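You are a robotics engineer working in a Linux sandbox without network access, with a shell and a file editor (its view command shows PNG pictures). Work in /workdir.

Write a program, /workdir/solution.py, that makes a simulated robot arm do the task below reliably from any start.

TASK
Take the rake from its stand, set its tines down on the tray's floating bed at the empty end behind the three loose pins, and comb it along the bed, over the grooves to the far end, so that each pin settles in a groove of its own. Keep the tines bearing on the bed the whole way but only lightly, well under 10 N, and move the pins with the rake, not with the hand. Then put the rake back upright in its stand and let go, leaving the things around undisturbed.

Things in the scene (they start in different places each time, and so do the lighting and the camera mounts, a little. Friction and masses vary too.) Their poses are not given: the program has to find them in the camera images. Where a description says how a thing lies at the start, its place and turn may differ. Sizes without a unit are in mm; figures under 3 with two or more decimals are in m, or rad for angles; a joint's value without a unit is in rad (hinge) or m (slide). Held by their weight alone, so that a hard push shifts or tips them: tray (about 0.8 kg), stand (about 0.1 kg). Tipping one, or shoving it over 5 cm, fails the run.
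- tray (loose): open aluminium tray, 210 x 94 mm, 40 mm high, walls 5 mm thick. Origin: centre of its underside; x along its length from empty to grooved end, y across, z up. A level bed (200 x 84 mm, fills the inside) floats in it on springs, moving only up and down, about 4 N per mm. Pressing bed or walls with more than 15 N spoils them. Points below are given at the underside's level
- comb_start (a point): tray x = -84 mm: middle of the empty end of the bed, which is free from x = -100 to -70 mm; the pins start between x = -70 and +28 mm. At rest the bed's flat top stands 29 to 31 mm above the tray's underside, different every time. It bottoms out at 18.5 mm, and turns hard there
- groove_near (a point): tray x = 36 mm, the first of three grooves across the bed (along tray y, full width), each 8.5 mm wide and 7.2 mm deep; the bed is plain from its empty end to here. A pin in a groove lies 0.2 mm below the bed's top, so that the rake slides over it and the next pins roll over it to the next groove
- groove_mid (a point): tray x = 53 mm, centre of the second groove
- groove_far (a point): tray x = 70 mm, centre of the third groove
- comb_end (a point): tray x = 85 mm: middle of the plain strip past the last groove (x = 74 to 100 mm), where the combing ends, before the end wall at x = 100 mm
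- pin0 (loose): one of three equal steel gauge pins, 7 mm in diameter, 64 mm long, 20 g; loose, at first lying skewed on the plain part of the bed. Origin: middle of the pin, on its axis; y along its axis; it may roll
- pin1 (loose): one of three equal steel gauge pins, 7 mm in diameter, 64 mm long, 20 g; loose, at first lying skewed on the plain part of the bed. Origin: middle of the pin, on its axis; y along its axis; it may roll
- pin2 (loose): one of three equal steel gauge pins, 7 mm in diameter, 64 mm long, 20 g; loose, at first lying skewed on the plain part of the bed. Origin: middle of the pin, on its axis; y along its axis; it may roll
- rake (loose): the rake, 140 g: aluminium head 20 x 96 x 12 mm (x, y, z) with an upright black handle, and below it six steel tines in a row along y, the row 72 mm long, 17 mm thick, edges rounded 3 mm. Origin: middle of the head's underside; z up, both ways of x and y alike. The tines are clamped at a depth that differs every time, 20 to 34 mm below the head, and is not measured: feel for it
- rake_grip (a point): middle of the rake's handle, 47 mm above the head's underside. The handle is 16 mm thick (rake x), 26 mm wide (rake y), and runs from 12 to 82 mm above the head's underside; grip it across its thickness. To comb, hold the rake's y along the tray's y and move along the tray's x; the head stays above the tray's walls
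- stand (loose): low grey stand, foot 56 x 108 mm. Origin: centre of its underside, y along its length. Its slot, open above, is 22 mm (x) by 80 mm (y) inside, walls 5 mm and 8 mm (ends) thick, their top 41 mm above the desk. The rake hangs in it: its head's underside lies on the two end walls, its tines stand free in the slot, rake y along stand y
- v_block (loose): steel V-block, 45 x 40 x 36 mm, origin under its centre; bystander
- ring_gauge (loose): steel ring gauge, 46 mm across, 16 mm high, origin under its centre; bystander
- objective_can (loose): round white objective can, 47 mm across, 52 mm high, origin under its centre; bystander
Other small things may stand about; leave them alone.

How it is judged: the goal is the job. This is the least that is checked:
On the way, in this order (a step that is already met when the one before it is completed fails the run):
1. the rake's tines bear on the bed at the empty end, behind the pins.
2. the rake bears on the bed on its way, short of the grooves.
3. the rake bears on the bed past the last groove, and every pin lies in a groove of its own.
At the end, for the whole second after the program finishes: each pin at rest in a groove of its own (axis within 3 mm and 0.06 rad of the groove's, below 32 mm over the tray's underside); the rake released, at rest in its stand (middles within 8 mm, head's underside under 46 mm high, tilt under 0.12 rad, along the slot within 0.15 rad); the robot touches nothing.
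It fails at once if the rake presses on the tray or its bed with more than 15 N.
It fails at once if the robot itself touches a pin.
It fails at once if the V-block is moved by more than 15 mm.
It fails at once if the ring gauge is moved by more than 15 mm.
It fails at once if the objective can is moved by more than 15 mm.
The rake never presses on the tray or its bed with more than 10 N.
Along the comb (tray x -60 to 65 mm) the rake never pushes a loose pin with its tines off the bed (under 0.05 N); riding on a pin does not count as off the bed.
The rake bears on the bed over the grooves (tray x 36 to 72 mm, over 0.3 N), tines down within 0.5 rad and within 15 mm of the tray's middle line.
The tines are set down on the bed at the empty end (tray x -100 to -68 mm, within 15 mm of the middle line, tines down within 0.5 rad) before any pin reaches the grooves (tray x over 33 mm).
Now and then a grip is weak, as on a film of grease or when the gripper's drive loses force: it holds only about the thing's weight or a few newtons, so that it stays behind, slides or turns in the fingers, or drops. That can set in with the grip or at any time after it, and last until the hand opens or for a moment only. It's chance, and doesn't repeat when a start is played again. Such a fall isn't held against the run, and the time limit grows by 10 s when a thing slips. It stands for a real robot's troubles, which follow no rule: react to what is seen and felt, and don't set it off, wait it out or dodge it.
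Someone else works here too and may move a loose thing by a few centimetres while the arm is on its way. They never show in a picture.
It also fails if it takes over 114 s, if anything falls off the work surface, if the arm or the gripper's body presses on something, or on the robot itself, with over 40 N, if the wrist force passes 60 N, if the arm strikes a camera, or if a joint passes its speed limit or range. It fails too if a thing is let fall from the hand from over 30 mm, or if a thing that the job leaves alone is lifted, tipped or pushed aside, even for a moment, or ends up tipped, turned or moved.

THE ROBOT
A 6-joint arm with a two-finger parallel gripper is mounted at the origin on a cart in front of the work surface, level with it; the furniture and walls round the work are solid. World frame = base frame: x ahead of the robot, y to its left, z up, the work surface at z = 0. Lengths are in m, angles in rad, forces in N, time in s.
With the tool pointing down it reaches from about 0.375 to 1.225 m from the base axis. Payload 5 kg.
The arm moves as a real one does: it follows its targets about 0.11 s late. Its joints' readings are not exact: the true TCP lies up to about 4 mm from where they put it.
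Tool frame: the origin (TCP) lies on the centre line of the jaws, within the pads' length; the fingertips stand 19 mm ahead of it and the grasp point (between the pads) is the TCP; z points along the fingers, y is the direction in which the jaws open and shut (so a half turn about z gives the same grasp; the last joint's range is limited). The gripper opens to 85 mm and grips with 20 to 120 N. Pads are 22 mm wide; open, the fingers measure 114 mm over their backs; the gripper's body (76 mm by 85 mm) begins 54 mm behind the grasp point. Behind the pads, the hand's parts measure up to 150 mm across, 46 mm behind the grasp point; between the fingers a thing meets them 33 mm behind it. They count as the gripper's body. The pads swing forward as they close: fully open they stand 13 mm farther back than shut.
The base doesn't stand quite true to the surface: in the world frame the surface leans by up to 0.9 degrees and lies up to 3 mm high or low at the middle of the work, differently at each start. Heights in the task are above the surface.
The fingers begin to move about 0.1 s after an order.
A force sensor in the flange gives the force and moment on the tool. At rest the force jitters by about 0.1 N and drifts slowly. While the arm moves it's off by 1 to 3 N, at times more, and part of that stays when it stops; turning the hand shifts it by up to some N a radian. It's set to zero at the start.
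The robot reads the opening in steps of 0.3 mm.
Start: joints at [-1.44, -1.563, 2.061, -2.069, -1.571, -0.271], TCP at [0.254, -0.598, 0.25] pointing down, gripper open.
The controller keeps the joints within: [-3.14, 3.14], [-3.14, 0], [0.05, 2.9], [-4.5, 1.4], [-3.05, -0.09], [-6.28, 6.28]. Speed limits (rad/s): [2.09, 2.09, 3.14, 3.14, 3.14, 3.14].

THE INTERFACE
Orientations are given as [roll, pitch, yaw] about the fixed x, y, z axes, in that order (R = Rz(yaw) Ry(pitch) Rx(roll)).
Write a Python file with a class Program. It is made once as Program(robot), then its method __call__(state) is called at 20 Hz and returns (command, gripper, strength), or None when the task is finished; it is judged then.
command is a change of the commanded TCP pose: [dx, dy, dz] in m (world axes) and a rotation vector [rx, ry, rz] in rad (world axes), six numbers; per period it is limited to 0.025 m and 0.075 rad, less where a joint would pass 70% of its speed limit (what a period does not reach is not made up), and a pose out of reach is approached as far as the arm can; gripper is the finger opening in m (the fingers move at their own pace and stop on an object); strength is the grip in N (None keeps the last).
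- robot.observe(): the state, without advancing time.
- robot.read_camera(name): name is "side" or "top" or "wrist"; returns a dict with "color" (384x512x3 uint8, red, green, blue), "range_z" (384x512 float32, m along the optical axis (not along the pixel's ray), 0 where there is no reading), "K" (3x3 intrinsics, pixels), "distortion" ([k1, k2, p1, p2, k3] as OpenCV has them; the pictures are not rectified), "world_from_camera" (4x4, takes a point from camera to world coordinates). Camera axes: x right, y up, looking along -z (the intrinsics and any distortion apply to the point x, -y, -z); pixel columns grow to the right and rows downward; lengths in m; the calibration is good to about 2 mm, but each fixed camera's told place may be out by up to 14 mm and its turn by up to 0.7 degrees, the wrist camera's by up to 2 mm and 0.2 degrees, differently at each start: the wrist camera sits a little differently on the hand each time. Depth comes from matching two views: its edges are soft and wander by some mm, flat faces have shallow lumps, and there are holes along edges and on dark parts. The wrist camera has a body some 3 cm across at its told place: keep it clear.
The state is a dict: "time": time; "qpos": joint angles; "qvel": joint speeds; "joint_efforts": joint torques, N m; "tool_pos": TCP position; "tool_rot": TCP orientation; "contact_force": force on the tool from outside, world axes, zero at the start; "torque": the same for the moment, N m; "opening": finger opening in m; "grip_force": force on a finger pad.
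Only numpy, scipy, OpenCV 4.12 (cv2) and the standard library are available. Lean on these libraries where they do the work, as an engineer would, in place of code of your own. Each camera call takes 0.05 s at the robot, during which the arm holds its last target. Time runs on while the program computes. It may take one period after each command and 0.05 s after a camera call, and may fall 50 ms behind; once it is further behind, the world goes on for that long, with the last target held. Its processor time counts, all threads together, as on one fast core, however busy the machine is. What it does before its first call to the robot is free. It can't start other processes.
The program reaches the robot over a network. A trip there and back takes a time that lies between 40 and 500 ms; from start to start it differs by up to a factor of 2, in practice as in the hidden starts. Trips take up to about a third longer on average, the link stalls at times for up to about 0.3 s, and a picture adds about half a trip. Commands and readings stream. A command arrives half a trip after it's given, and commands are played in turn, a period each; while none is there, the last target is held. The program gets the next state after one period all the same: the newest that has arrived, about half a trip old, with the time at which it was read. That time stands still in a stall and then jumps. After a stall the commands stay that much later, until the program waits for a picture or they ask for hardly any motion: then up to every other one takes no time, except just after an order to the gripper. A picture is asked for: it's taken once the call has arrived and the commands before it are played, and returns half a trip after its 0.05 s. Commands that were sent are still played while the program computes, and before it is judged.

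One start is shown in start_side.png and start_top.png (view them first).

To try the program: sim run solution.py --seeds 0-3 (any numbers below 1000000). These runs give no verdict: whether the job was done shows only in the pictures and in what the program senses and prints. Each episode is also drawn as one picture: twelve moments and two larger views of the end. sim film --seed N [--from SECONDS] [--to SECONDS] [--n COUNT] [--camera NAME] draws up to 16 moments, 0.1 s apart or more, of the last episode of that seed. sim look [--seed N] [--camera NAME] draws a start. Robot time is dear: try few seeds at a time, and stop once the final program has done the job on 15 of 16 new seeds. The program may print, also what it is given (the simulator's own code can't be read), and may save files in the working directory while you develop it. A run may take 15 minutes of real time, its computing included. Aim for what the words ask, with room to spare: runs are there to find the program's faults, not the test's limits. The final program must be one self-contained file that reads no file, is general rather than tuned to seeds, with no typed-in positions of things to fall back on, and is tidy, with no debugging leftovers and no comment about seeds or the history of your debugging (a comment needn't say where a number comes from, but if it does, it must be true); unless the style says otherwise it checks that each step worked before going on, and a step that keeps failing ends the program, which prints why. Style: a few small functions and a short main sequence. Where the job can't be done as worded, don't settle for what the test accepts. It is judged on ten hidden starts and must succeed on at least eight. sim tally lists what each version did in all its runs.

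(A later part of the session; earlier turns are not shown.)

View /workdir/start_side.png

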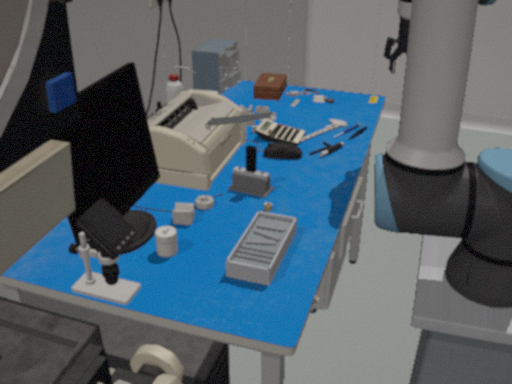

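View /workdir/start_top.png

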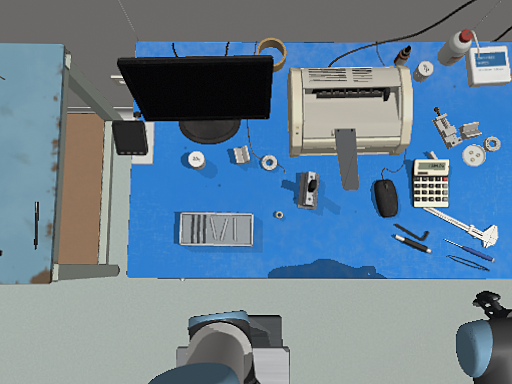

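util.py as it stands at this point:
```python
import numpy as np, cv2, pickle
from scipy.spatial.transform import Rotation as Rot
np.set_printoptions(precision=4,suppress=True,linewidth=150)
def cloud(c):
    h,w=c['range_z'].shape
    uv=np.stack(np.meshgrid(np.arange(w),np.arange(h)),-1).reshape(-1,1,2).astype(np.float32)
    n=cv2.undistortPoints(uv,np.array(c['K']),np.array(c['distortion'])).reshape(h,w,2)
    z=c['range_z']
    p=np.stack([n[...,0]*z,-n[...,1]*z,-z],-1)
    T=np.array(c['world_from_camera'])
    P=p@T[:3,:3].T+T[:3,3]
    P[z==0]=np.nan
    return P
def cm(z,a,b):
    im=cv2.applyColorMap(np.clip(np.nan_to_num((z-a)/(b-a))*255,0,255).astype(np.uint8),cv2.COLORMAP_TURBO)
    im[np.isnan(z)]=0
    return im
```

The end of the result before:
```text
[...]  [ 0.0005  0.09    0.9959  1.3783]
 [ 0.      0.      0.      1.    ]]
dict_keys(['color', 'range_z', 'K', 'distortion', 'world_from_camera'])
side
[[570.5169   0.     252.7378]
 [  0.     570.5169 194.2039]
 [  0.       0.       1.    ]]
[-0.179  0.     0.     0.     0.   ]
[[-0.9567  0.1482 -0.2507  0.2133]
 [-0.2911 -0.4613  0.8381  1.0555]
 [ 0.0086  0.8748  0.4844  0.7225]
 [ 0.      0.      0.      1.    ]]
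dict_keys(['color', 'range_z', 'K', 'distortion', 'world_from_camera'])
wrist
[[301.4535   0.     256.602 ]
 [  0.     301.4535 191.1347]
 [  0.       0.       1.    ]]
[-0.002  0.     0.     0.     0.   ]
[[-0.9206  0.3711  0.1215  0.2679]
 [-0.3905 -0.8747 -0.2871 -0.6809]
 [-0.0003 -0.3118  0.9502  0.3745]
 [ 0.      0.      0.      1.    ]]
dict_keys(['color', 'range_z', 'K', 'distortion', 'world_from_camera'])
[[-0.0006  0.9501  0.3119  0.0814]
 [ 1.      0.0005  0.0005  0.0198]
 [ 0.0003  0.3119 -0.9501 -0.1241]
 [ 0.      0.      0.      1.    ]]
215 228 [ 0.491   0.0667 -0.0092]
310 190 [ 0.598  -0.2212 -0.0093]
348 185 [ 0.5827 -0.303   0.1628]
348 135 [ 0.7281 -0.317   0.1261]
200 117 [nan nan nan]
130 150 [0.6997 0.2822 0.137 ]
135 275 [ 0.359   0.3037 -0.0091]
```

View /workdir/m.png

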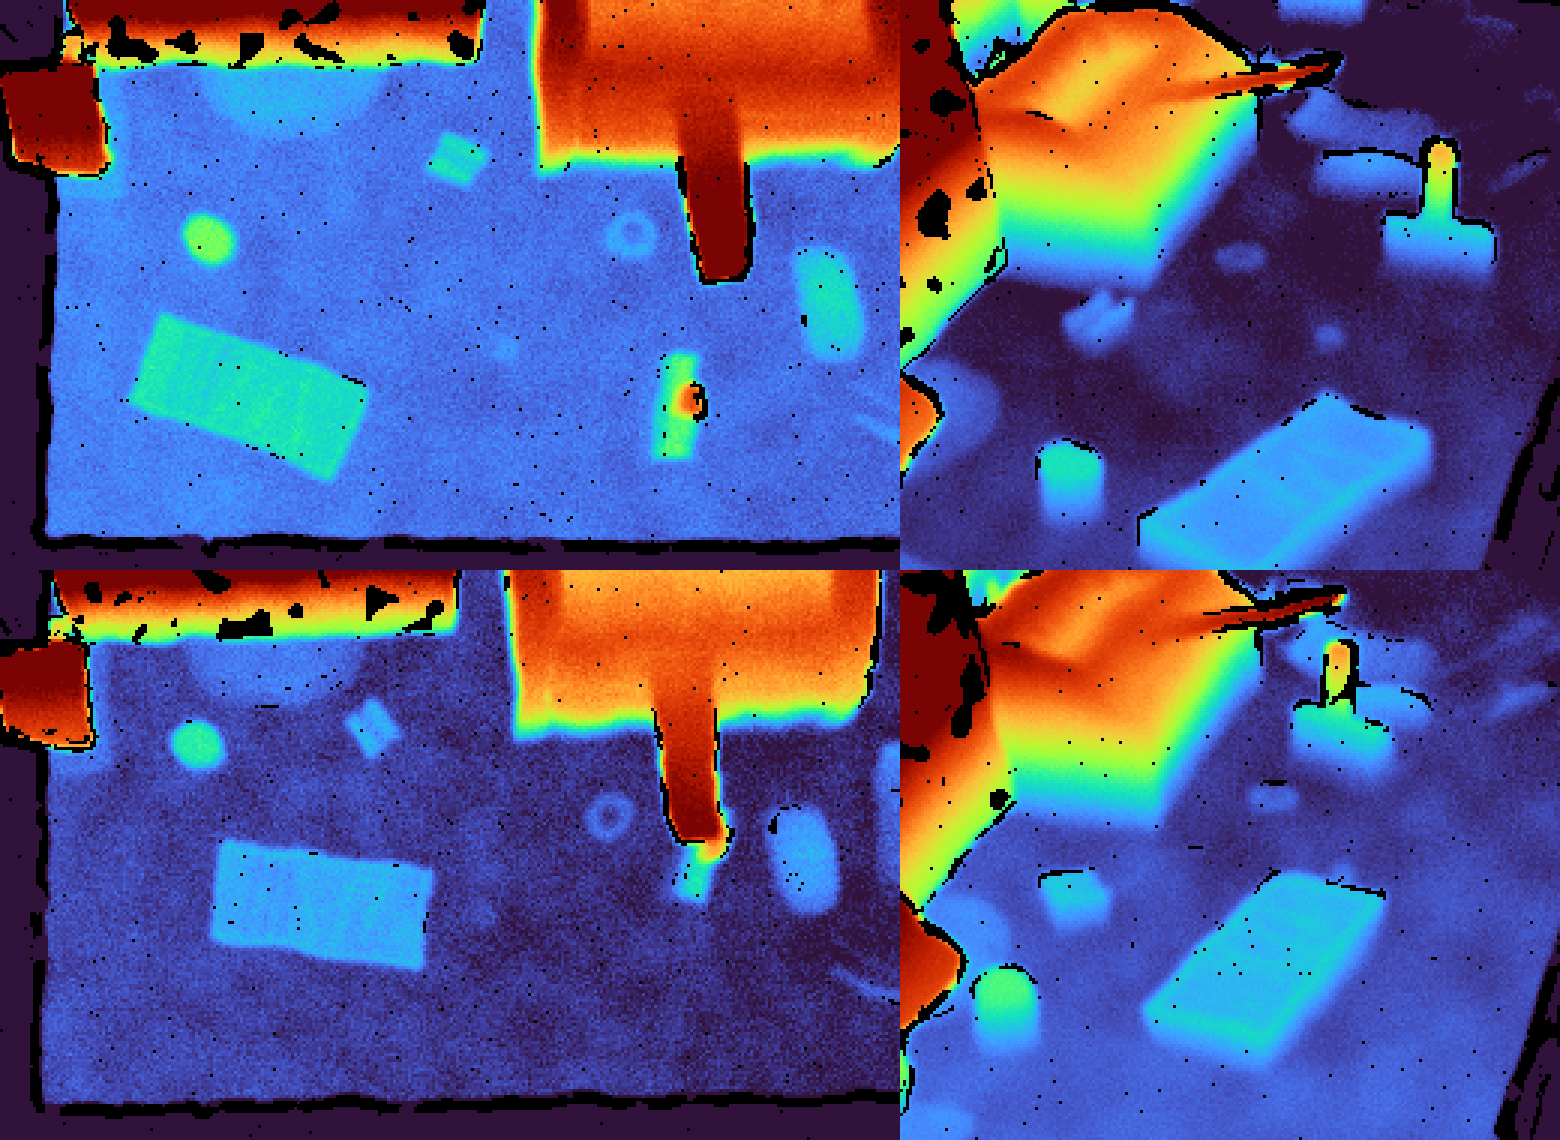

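```bash
cd /workdir; for s in $(seq 7 30); do sim look --seed $s --camera top >/dev/null; done; python3 -c "
import cv2,numpy as np
im=[cv2.resize(cv2.imread(f'pics/look_{i}.png')[110:280,130:420],None,fx=1.4,fy=1.4) for i in range(8,32)]
for k,i in enumerate(im): cv2.putText(i,str(k+7),(5,230),0,.7,(0,255,255),2)
cv2.imwrite('m.png',np.vstack([np.hstack(im[k:k+4]) for k in range(0,24,4)]))"
```

View /workdir/m.png

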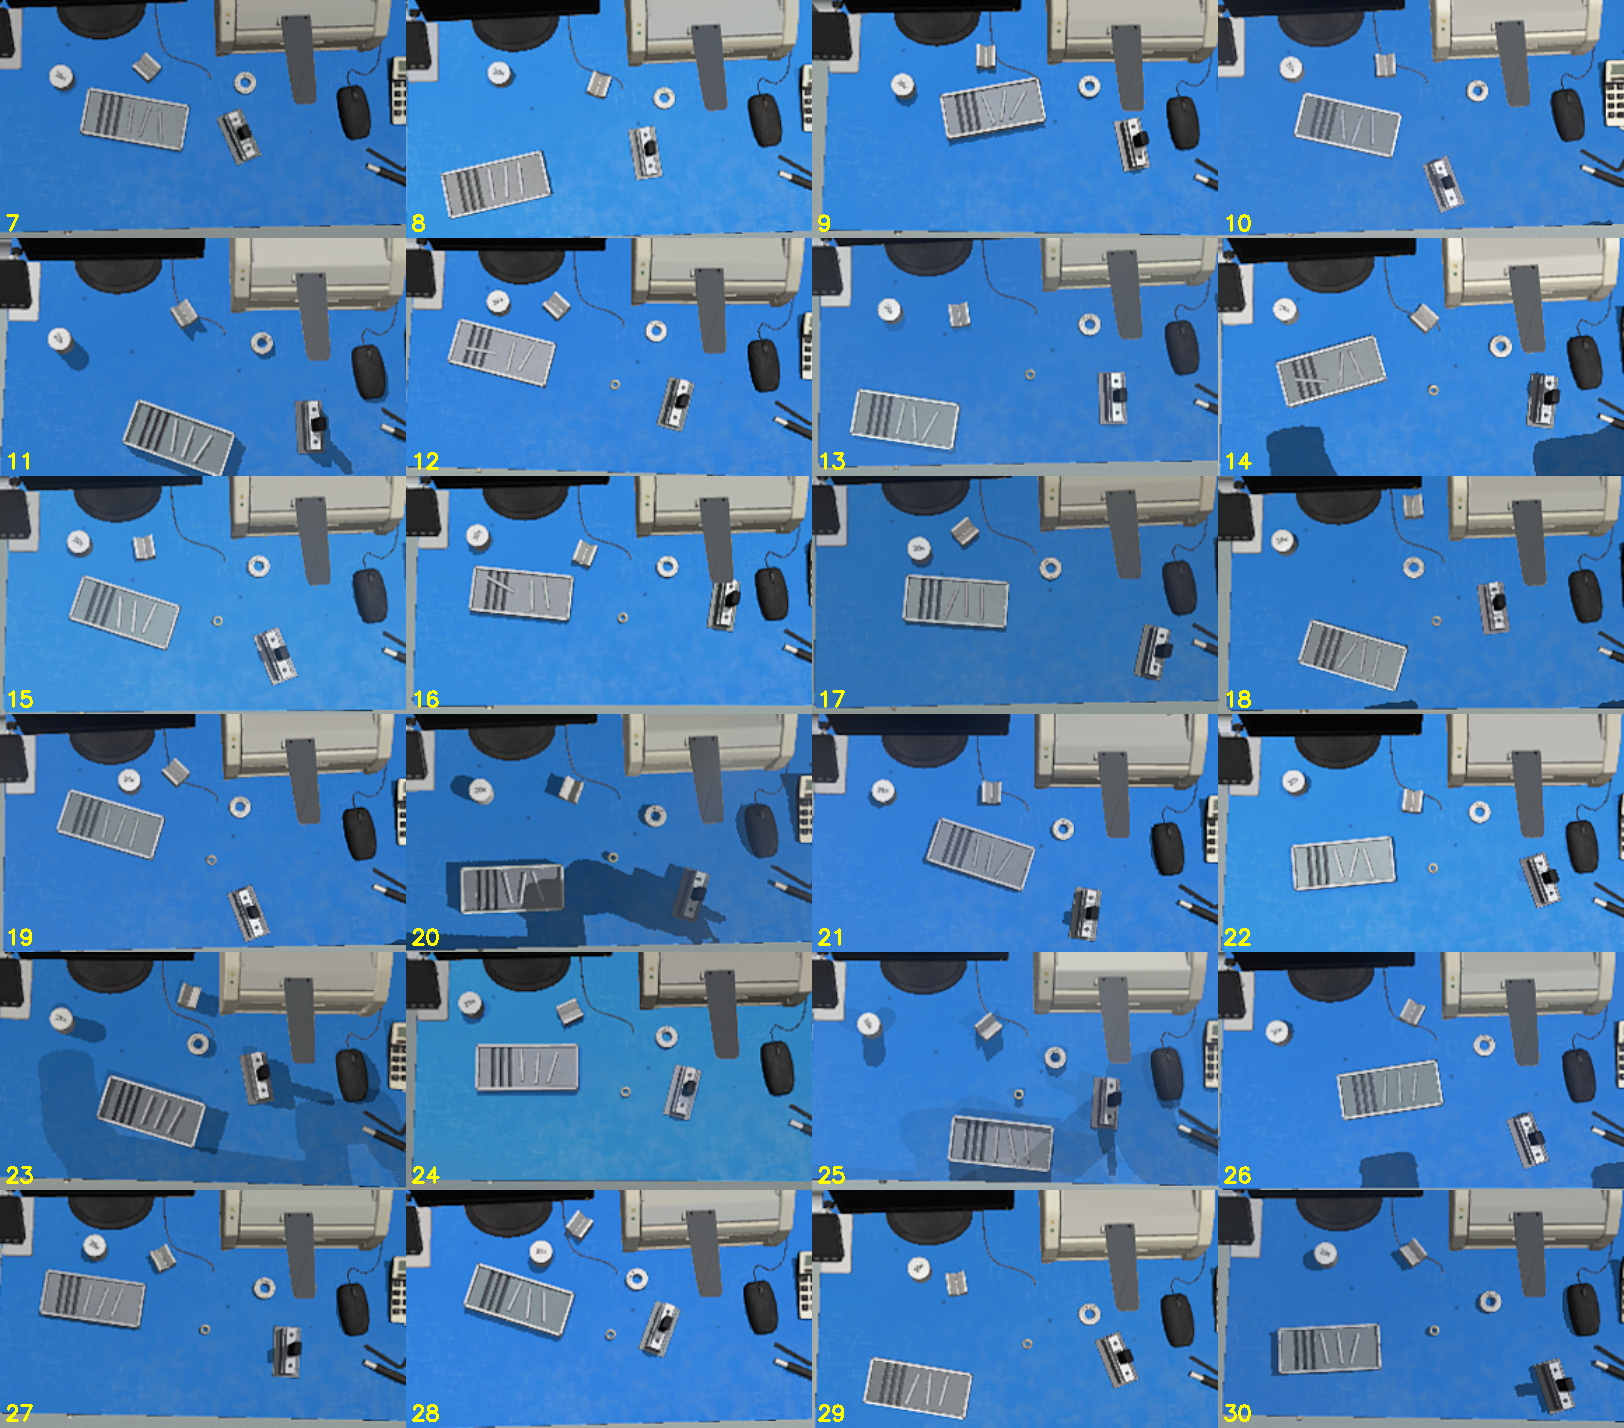

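```bash
cd /workdir; for s in 2 3 12 14 16 20; do sim look --seed $s --camera side; done; python3 -c "
import cv2,numpy as np
def crop(f,u,v): return cv2.resize(cv2.imread(f)[v-35:v+35,u-50:u+50],None,fx=5,fy=5,interpolation=cv2.INTER_CUBIC)
L=[(2,245,211),(3,213,238),(13,198,192),(15,211,205),(17,212,194),(21,206,235)]
a=[crop(f'pics/look_{i}.png',u,v) for i,u,v in L]
b=[cv2.resize(cv2.imread(f'pics/look_{i}.png')[170:310,150:350],None,fx=2.5,fy=2.5,interpolation=cv2.INTER_CUBIC) for i in range(32,38)]
cv2.imwrite('m.png',np.vstack([np.hstack(a[:3]),np.hstack(b[:3]),np.hstack(a[3:]),np.hstack(b[3:])]))"
```

View /workdir/m.png

```text
picture: /workdir/pics/look_32.png
picture: /workdir/pics/look_33.png
picture: /workdir/pics/look_34.png
picture: /workdir/pics/look_35.png
picture: /workdir/pics/look_36.png
picture: /workdir/pics/look_37.png
```

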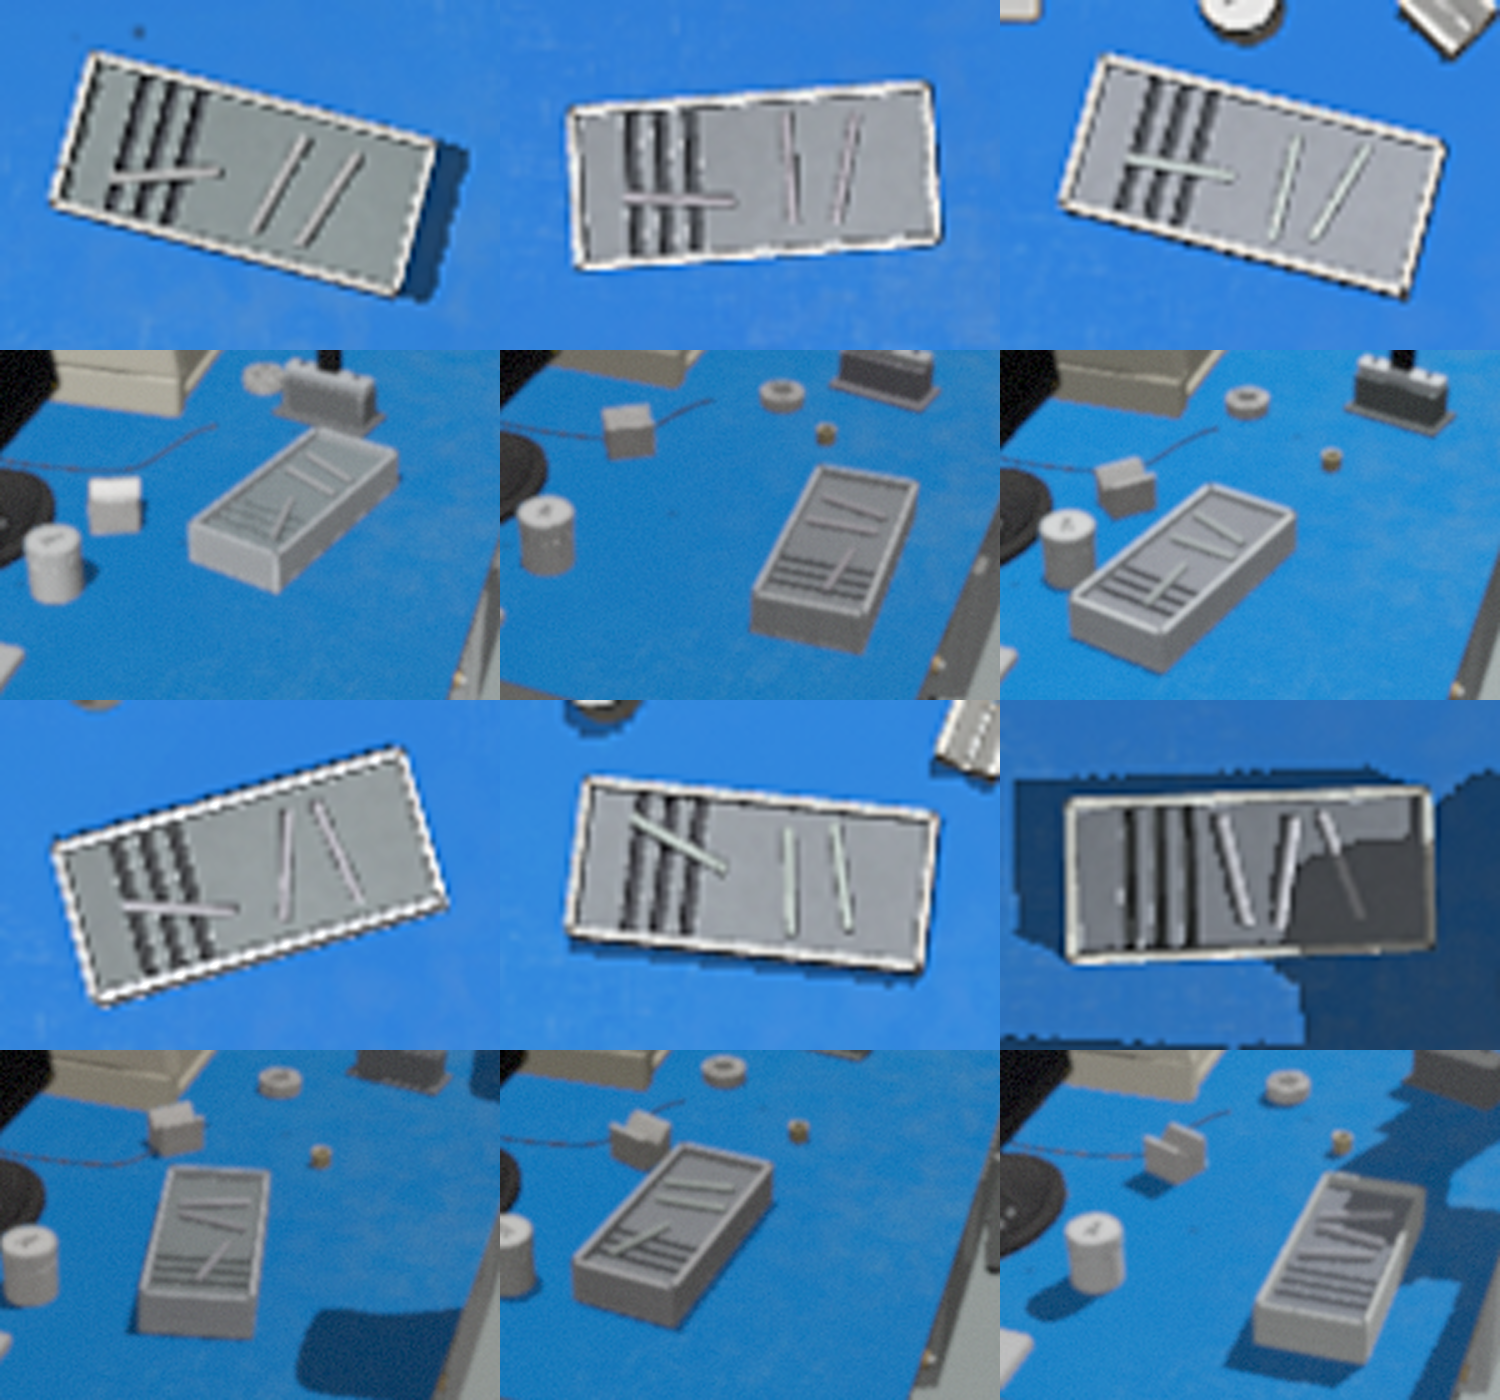

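```bash
cd /workdir; python3 -c "import mujoco" ; cat > probe.py <<'E'
import numpy as np, cv2, pickle
from scipy.spatial.transform import Rotation as Rot
def cloud(c):
    h,w=c['range_z'].shape
    uv=np.stack(np.meshgrid(np.arange(w),np.arange(h)),-1).reshape(-1,1,2).astype(np.float32)
    n=cv2.undistortPoints(uv,np.array(c['K']),np.array(c['distortion'])).reshape(h,w,2)
    z=c['range_z']
    p=np.stack([n[...,0]*z,-n[...,1]*z,-z],-1)
    T=np.array(c['world_from_camera'])
    P=p@T[:3,:3].T+T[:3,3]
    P[z==0]=np.nan
    return P
def hand(yaw,lean): return Rot.from_euler('z',yaw)*Rot.from_euler('y',lean)*Rot.from_euler('x',np.pi)
class Program:
    def __init__(s,r): s.r=r; s.g=None; s.log=[]; s.pics=[]
    def __call__(s,st):
        s.st=st; s.log.append(st)
        if s.g is None:
            s.p=st['tool_pos'].copy(); s.R=Rot.from_euler('xyz',st['tool_rot']); s.open=.085; s.g=s.main()
        c=next(s.g,None)
        if c is None: pickle.dump((s.log,s.pics),open('d/probe.pkl','wb')); return None
        return c,s.open,60
    def move(s,p,R,T):
        p0,R0=s.p,s.R; rv=(R*R0.inv()).as_rotvec(); n=int(T*20)
        for i in range(1,n+1):
            u=(1-np.cos(np.pi*i/n))/2
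            q=p0+(np.array(p)-p0)*u; Q=Rot.from_rotvec(rv*u)*R0
            c=np.r_[q-s.p,(Q*s.R.inv()).as_rotvec()]; s.p,s.R=q,Q
            yield c
        for i in range(12): yield np.zeros(6)
        print(s.st['time'],(s.st['tool_pos']-s.p).round(4),s.st['qpos'].round(2),s.st['contact_force'].round(2))
    def pic(s): s.pics.append((s.r.read_camera('wrist'),s.st))
    def main(s):
        yield from s.move([.50,-.30,.26],hand(np.pi,.25),3); s.pic()
        yield from s.move([.52,-.30,.22],hand(np.pi,0),1); s.pic()
        yield from s.move([.48,-.30,.18],hand(np.pi,.25),1); s.pic()
        yield from s.move([.48,.03,.2],hand(np.pi,.25),2); s.pic()
        yield from s.move([.50,.03,.15],hand(np.pi,.25),1); s.pic()
        yield from s.move([.52,.03,.15],hand(np.pi,0),1); s.pic()
        yield from s.move([.52,.06,.15],hand(np.pi,0),4)
E
sim run probe.py --seeds 5; python3 -c "
from util import *
log,pics=pickle.load(open('d/probe.pkl','rb'))
a=[p['color'][...,::-1] for p,_ in pics]; b=[cm(cloud(p)[...,2],-.01,.2 if i<3 else .06) for i,(p,_) in enumerate(pics)]
cv2.imwrite('m.png',np.vstack([np.hstack(a[:3]),np.hstack(b[:3]),np.hstack(a[3:]),np.hstack(b[3:])]))
for s in log[::4]: print(round(s['time'],2),s['tool_pos'],s['contact_force'].round(2),s['torque'].round(3))
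"
```

View /workdir/m.png

```text
seed 5: ran (21.13 s)
  peaks (forces smoothed over 0.04 s; joint_speed as a share of its limit): {'wrist_N': 2.27, 'joint_speed': 0.41}
  printed:
    3.4833 [-0.0001 -0.     -0.    ] [-0.94 -1.77  2.28 -2.23 -1.37  2.21] [ 2.72 -4.69  0.62]
    5.4917 [ 0.  0. -0.] [-0.82 -1.62  2.18 -2.13 -1.57  2.32] [ 5.52 -4.25  0.23]
    7.5 [-0.  0. -0.] [-0.98 -1.7   2.39 -2.4  -1.36  2.18] [ 3.69 -4.63  1.06]
    10.5167 [-0. -0. -0.] [-0.36 -1.93  2.52 -2.4  -1.48  2.79] [ 3.24 -4.55  0.61]
    12.5333 [-0.  0. -0.] [-0.34 -1.79  2.55 -2.57 -1.49  2.81] [ 3.08 -4.56  1.24]
    14.5417 [ 0. -0. -0.] [-0.28 -1.68  2.38 -2.28 -1.57  2.86] [ 5.33 -4.53  0.29]
    19.5583 [-0.  0. -0.] [-0.22 -1.67  2.38 -2.28 -1.57  2.92] [ 5.57 -4.94  0.13]
seed 5 drawn, picture: /workdir/pics/film_7_5.png
1 run
0.0 [ 0.2542 -0.5983  0.2503] [0. 0. 0.] [-0.006 -0.002 -0.001]
0.08 [ 0.2542 -0.5983  0.2503] [ 0.03 -0.02  0.02] [-0.     0.002  0.005]
0.12 [ 0.2542 -0.5983  0.2503] [ 0.12  0.08 -0.22] [-0.001  0.002 -0.006]
0.48 [ 0.2557 -0.5965  0.2504] [-0.08 -0.46 -0.2 ] [-0.008 -0.015 -0.014]
0.68 [ 0.2591 -0.5923  0.2505] [ 0.49 -0.65 -0.21] [-0.076  0.023 -0.017]
0.88 [ 0.2681 -0.5814  0.2509] [ 0.76  0.07 -0.98] [-0.079  0.021 -0.02 ]
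1.07 [ 0.2822 -0.5644  0.2514] [-1.16 -0.83  0.73] [-0.11   0.015 -0.039]
1.27 [ 0.3004 -0.5423  0.2522] [ 0.57 -0.42 -0.16] [-0.13   0.031 -0.044]
1.48 [ 0.322  -0.5162  0.253 ] [ 2.28 -1.29 -0.36] [-0.168  0.026 -0.075]
1.64 [ 0.3419 -0.4921  0.2538] [ 2.47  0.26 -0.69] [-0.186  0.053 -0.068]
1.88 [ 0.3713 -0.4563  0.2549] [ 1.78 -0.86  0.24] [-0.225  0.103 -0.086]
2.06 [ 0.3948 -0.4279  0.2559] [ 4.4  -2.01  1.84] [-0.254  0.118 -0.117]
2.29 [ 0.4236 -0.3929  0.257 ] [ 2.84 -2.62  1.46] [-0.266  0.14  -0.096]
2.48 [ 0.4444 -0.3676  0.2578] [ 3.44 -4.51  1.04] [-0.26   0.194 -0.083]
2.68 [ 0.465  -0.3426  0.2586] [ 3.94 -3.36  2.05] [-0.278  0.239 -0.094]
2.89 [ 0.4814 -0.3226  0.2593] [ 3.91 -4.45  0.07] [-0.26   0.263 -0.074]
3.08 [ 0.4921 -0.3095  0.2597] [ 2.77 -3.89  0.2 ] [-0.219  0.302 -0.062]
3.27 [ 0.4983 -0.302   0.2599] [ 2.51 -3.9   1.6 ] [-0.233  0.318 -0.077]
3.48 [ 0.4999 -0.3     0.26  ] [ 2.72 -4.69  0.62] [-0.262  0.334 -0.07 ]
4.07 [ 0.5  -0.3   0.26] [ 2.98 -4.72  0.74] [-0.263  0.344 -0.073]
4.28 [ 0.5002 -0.3     0.2596] [ 3.02 -4.51  1.08] [-0.268  0.365 -0.076]
4.49 [ 0.5026 -0.3     0.2547] [ 2.51 -3.66  1.87] [-0.266  0.252 -0.025]
4.68 [ 0.5076 -0.3     0.2448] [ 4.06 -4.1   0.47] [-0.277  0.083  0.   ]
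4.88 [ 0.5134 -0.3     0.2332] [ 3.15 -3.84  0.31] [-0.278 -0.118  0.031]
5.09 [ 0.5184 -0.3     0.2231] [ 5.71 -3.27  0.3 ] [-0.272 -0.341  0.07 ]
5.29 [ 0.5199 -0.3     0.2201] [ 5.28 -4.33  0.01] [-0.278 -0.343  0.079]
5.49 [ 0.52 -0.3   0.22] [ 5.52 -4.25  0.23] [-0.281 -0.34   0.083]
6.1 [ 0.52 -0.3   0.22] [ 5.31 -4.13  0.6 ] [-0.288 -0.345  0.088]
6.28 [ 0.5199 -0.3001  0.2199] [ 5.73 -4.2   0.33] [-0.267 -0.379  0.09 ]
6.5 [ 0.5152 -0.3001  0.2151] [ 7.15 -4.7   0.33] [-0.259 -0.351  0.094]
6.7 [ 0.5049 -0.3001  0.2048] [ 4.98 -3.41  2.27] [-0.281 -0.142  0.048]
6.91 [ 0.4922 -0.3     0.1921] [ 4.46 -3.89  0.03] [-0.262  0.106  0.014]
7.08 [ 0.4839 -0.2999  0.1838] [ 2.84 -4.66  0.22] [-0.268  0.282 -0.033]
7.3 [ 0.4801 -0.2999  0.1801] [ 3.44 -4.68  1.01] [-0.269  0.318 -0.049]
7.5 [ 0.48 -0.3   0.18] [ 3.69 -4.63  1.06] [-0.264  0.301 -0.042]
8.12 [ 0.48 -0.3   0.18] [ 3.64 -4.68  0.64] [-0.257  0.296 -0.047]
8.32 [ 0.48   -0.2986  0.1801] [ 3.57 -4.66  1.18] [-0.336  0.292 -0.062]
8.49 [ 0.48   -0.2907  0.1806] [ 3.63 -5.05  0.3 ] [-0.35   0.305 -0.063]
8.72 [ 0.4801 -0.2633  0.1822] [ 5.31 -5.89  0.83] [-0.338  0.309 -0.077]
8.92 [ 0.4802 -0.2253  0.1846] [ 3.66 -4.59  1.03] [-0.317  0.32  -0.07 ]
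9.12 [ 0.4803 -0.1764  0.1876] [ 2.28 -3.28  1.94] [-0.284  0.3   -0.049]
9.28 [ 0.4804 -0.1361  0.1901] [ 2.24 -5.07  0.75] [-0.293  0.305 -0.069]
9.47 [ 0.4803 -0.0873  0.1929] [ 2.25 -5.3   0.96] [-0.26   0.306 -0.046]
9.72 [ 0.4802 -0.042   0.1957] [ 5.4  -4.45  0.61] [-0.291  0.318 -0.054]
9.9 [ 0.4801 -0.0095  0.1976] [ 3.06 -3.04  1.27] [-0.226  0.31  -0.046]
10.12 [0.48   0.0194 0.1994] [ 3.56 -3.77  1.12] [-0.197  0.324 -0.045]
10.32 [0.48   0.0291 0.1999] [ 3.18 -4.42  0.66] [-0.233  0.314 -0.045]
10.52 [0.48 0.03 0.2 ] [ 3.24 -4.55  0.61] [-0.274  0.309 -0.048]
11.13 [0.48 0.03 0.2 ] [ 3.49 -4.64  0.99] [-0.272  0.315 -0.052]
11.32 [0.4803 0.03   0.1994] [ 3.46 -4.61  1.25] [-0.267  0.32  -0.055]
11.55 [0.4833 0.03   0.1921] [ 3.12 -4.68  1.65] [-0.272  0.299 -0.041]
11.75 [0.4887 0.03   0.1785] [ 2.08 -4.97  0.33] [-0.272  0.34  -0.075]
11.95 [0.4946 0.03   0.1636] [ 3.   -4.42  0.71] [-0.259  0.322 -0.047]
12.14 [0.4983 0.03   0.1541] [ 3.07 -3.96  1.78] [-0.273  0.296 -0.048]
12.34 [0.4999 0.03   0.1502] [ 3.09 -4.42  1.05] [-0.275  0.32  -0.069]
12.53 [0.5  0.03 0.15] [ 3.08 -4.56  1.24] [-0.276  0.32  -0.065]
13.16 [0.5  0.03 0.15] [ 3.12 -4.24  1.22] [-0.274  0.325 -0.059]
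13.36 [0.5002 0.03   0.1499] [ 2.78 -4.38  0.97] [-0.267  0.349 -0.051]
13.56 [0.5029 0.03   0.1499] [ 2.65 -4.35  1.93] [-0.264  0.286 -0.038]
13.73 [0.5076 0.03   0.1499] [ 4.03 -5.3   0.61] [-0.265  0.125 -0.024]
13.93 [0.5137 0.03   0.15  ] [ 5.4  -4.44  0.85] [-0.28  -0.108  0.024]
14.16 [0.5188 0.03   0.15  ] [ 4.64 -4.28  0.27] [-0.265 -0.291  0.055]
14.34 [0.52 0.03 0.15] [ 5.34 -4.09 -0.31] [-0.256 -0.305  0.069]
14.54 [0.52 0.03 0.15] [ 5.33 -4.53  0.29] [-0.258 -0.293  0.07 ]
15.12 [0.52 0.03 0.15] [ 5.16 -4.55 -0.14] [-0.265 -0.289  0.069]
15.26 [0.52 0.03 0.15] [ 4.9  -4.42 -0.17] [-0.262 -0.293  0.062]
15.56 [0.52   0.0302 0.15  ] [ 4.84 -4.05 -0.23] [-0.263 -0.283  0.071]
15.74 [0.52   0.0308 0.15  ] [ 5.04 -4.38 -0.63] [-0.271 -0.292  0.064]
15.95 [0.52   0.0318 0.15  ] [ 4.83 -4.32 -0.23] [-0.275 -0.293  0.062]
16.17 [0.52   0.0331 0.15  ] [ 5.27 -5.03  0.04] [-0.292 -0.296  0.064]
16.35 [0.52   0.0345 0.15  ] [ 5.39 -5.03  0.26] [-0.296 -0.312  0.066]
16.55 [0.52   0.0363 0.15  ] [ 5.45 -5.07 -0.1 ] [-0.308 -0.336  0.078]
16.76 [0.52   0.0384 0.15  ] [ 5.09 -4.93  0.55] [-0.318 -0.321  0.065]
16.96 [0.52   0.0406 0.15  ] [ 5.32 -4.77  0.37] [-0.305 -0.314  0.065]
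17.17 [0.52  0.043 0.15 ] [ 6.13 -5.04  0.31] [-0.301 -0.321  0.073]
17.32 [0.52   0.0448 0.15  ] [ 5.14 -4.78  0.42] [-0.286 -0.316  0.079]
17.57 [0.52   0.0477 0.15  ] [ 5.15 -4.91 -0.44] [-0.295 -0.32   0.075]
17.76 [0.52   0.0499 0.15  ] [ 5.57 -4.88 -0.99] [-0.29  -0.311  0.074]
17.96 [0.52  0.052 0.15 ] [ 5.31 -4.96 -0.74] [-0.277 -0.321  0.077]
18.15 [0.52   0.0539 0.15  ] [ 5.19 -5.25  0.09] [-0.312 -0.317  0.078]
18.36 [0.52   0.0558 0.15  ] [ 5.1  -4.47 -0.23] [-0.292 -0.311  0.068]
18.56 [0.52   0.0573 0.15  ] [ 6.04 -4.68 -0.04] [-0.299 -0.322  0.067]
18.74 [0.52   0.0584 0.15  ] [ 5.27 -4.8   0.28] [-0.294 -0.32   0.071]
18.97 [0.52   0.0594 0.15  ] [ 5.51 -4.53  0.02] [-0.3   -0.323  0.063]
19.16 [0.52   0.0598 0.15  ] [ 5.28 -4.64  0.65] [-0.306 -0.318  0.066]
19.36 [0.52 0.06 0.15] [ 5.16 -4.71  0.3 ] [-0.306 -0.321  0.065]
19.56 [0.52 0.06 0.15] [ 5.57 -4.94  0.13] [-0.308 -0.322  0.068]
```

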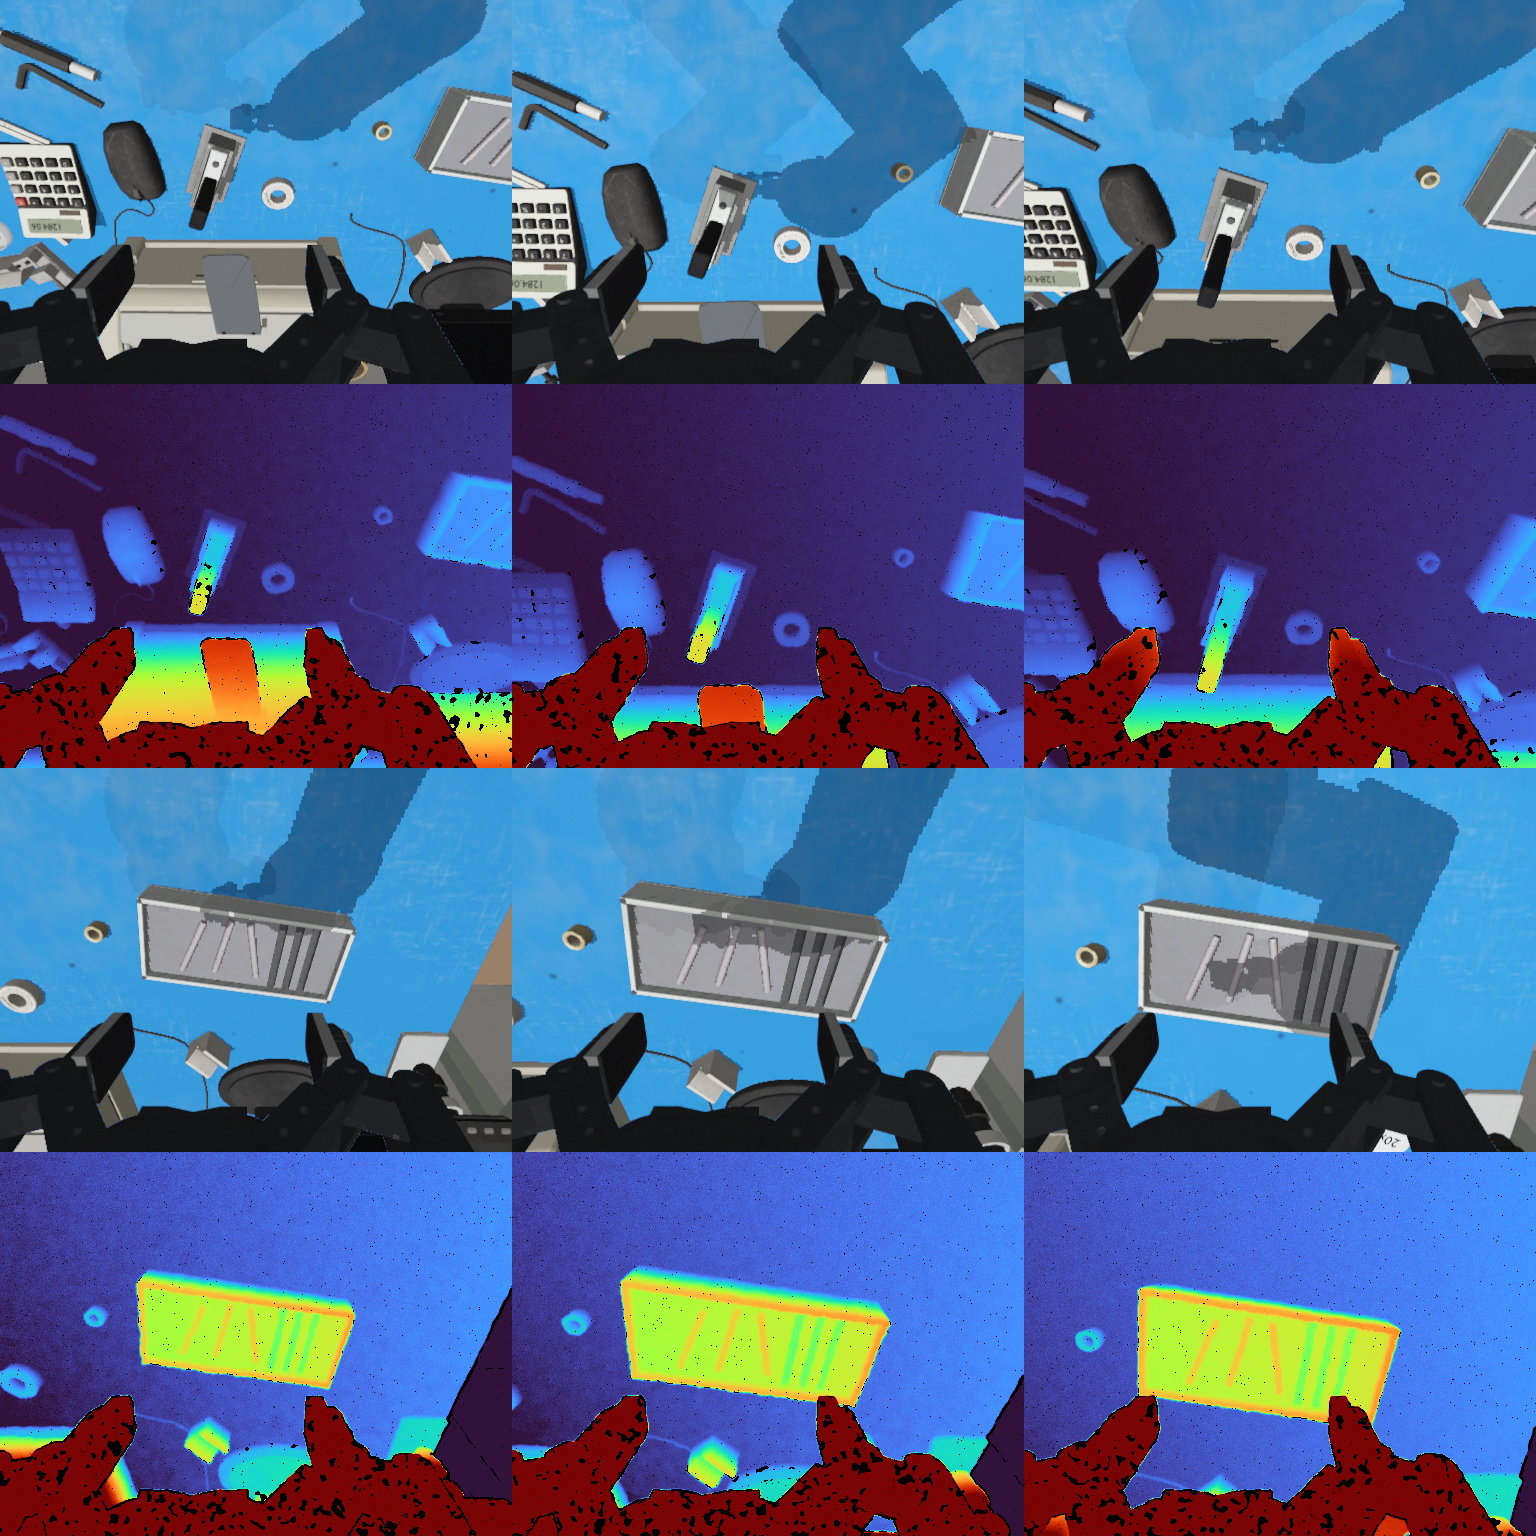

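```bash
cd /workdir; cp d/probe.pkl d/probe5.pkl; python3 -c "
from util import *
log,pics=pickle.load(open('d/probe.pkl','rb'))
def plane(P):
    Q=P[::4,::4].reshape(-1,3);Q=Q[np.abs(Q[:,2])<.015]
    for t in (.01,.004,.002,.002):
        A=np.c_[Q[:,:2]-[.5,-.1],np.ones(len(Q))];c=np.linalg.lstsq(A,Q[:,2],rcond=None)[0];r=Q[:,2]-A@c;Q=Q[np.abs(r)<t]
    return c,r.std()
out=[]
for i,(p,s) in enumerate(pics):
    P=cloud(p);c,sd=plane(P);print(c,sd)
    P[...,2]-=(P[...,:2]-[.5,-.1])@c[:2]+c[2]
    Q=P.reshape(-1,3);C=p['color'].reshape(-1,3)[:,::-1]
    if i<3:
        m=(Q[:,2]>.115)&(Q[:,2]<.13)&(Q[:,0]<.6)&(Q[:,0]>.5)&(abs(Q[:,1]+.3)<.05);print('handle',np.percentile(Q[m],[2,50,98],axis=0))
        m=(Q[:,2]>.14)&(Q[:,2]<.19)&(Q[:,0]<.65)&(Q[:,0]>.56)&(abs(Q[:,1]+.3)<.05)
        if m.any():print('paper',np.percentile(Q[m],[1,50,99],axis=0))
        m=np.isfinite(Q[:,0])&(abs(Q[:,0]-.55)<.09)&(abs(Q[:,1]+.32)<.06)&(Q[:,2]<.2);q=Q[m];cc=C[m]
        im=np.zeros((520,520,3),np.uint8)
        o=np.argsort(q[:,2])
        for a,b in zip(q[o],cm(q[o,2][None],0,.13)[0]):
            cv2.circle(im,(int((a[0]-.46)*2800),int(260-(a[1]+.32)*2800)),1,b.tolist(),-1)
        im2=np.zeros((520,520,3),np.uint8)
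        for a,b in zip(q,cc): cv2.circle(im2,(int((a[0]-.46)*2800),int(500-a[2]*2800)),1,np.maximum(b,60).tolist(),-1)
        u,v=[(215,180),(210,220),(205,240)][i]
        out.append(np.vstack([im,im2,cv2.resize(p['color'][v-70:v+70,u-70:u+70,::-1],(520,520),interpolation=cv2.INTER_CUBIC)]))
cv2.imwrite('m.png',np.hstack(out))
"
```

View /workdir/m.png

```text
[-0.0002  0.0216 -0.0022] 0.0007811591793494948
handle [[ 0.5693 -0.3482  0.1158]
 [ 0.5786 -0.3398  0.1228]
 [ 0.5925 -0.3324  0.1244]]
paper [[ 0.5755 -0.3301  0.1596]
 [ 0.6084 -0.3066  0.172 ]
 [ 0.6489 -0.283   0.1804]]
[-0.0019  0.0197 -0.0018] 0.0007669707353468406
handle [[ 0.5686 -0.3486  0.1156]
 [ 0.5778 -0.3402  0.123 ]
 [ 0.5921 -0.3316  0.1244]]
paper [[ 0.5742 -0.3322  0.1574]
 [ 0.593  -0.3077  0.1759]
 [ 0.6204 -0.2847  0.1808]]
[-0.0002  0.0219 -0.002 ] 0.0007182194715281999
handle [[ 0.5686 -0.3488  0.1154]
 [ 0.5763 -0.3404  0.1226]
 [ 0.5935 -0.3329  0.124 ]]
paper [[ 0.5652 -0.3273  0.1483]
 [ 0.5852 -0.3208  0.1566]
 [ 0.5983 -0.2888  0.1703]]
[-0.0048  0.0203 -0.0052] 0.0007252125698280382
[-0.0051  0.0202 -0.0051] 0.0006834742597509518
[-0.0057  0.018  -0.0037] 0.0006905308284427727
```

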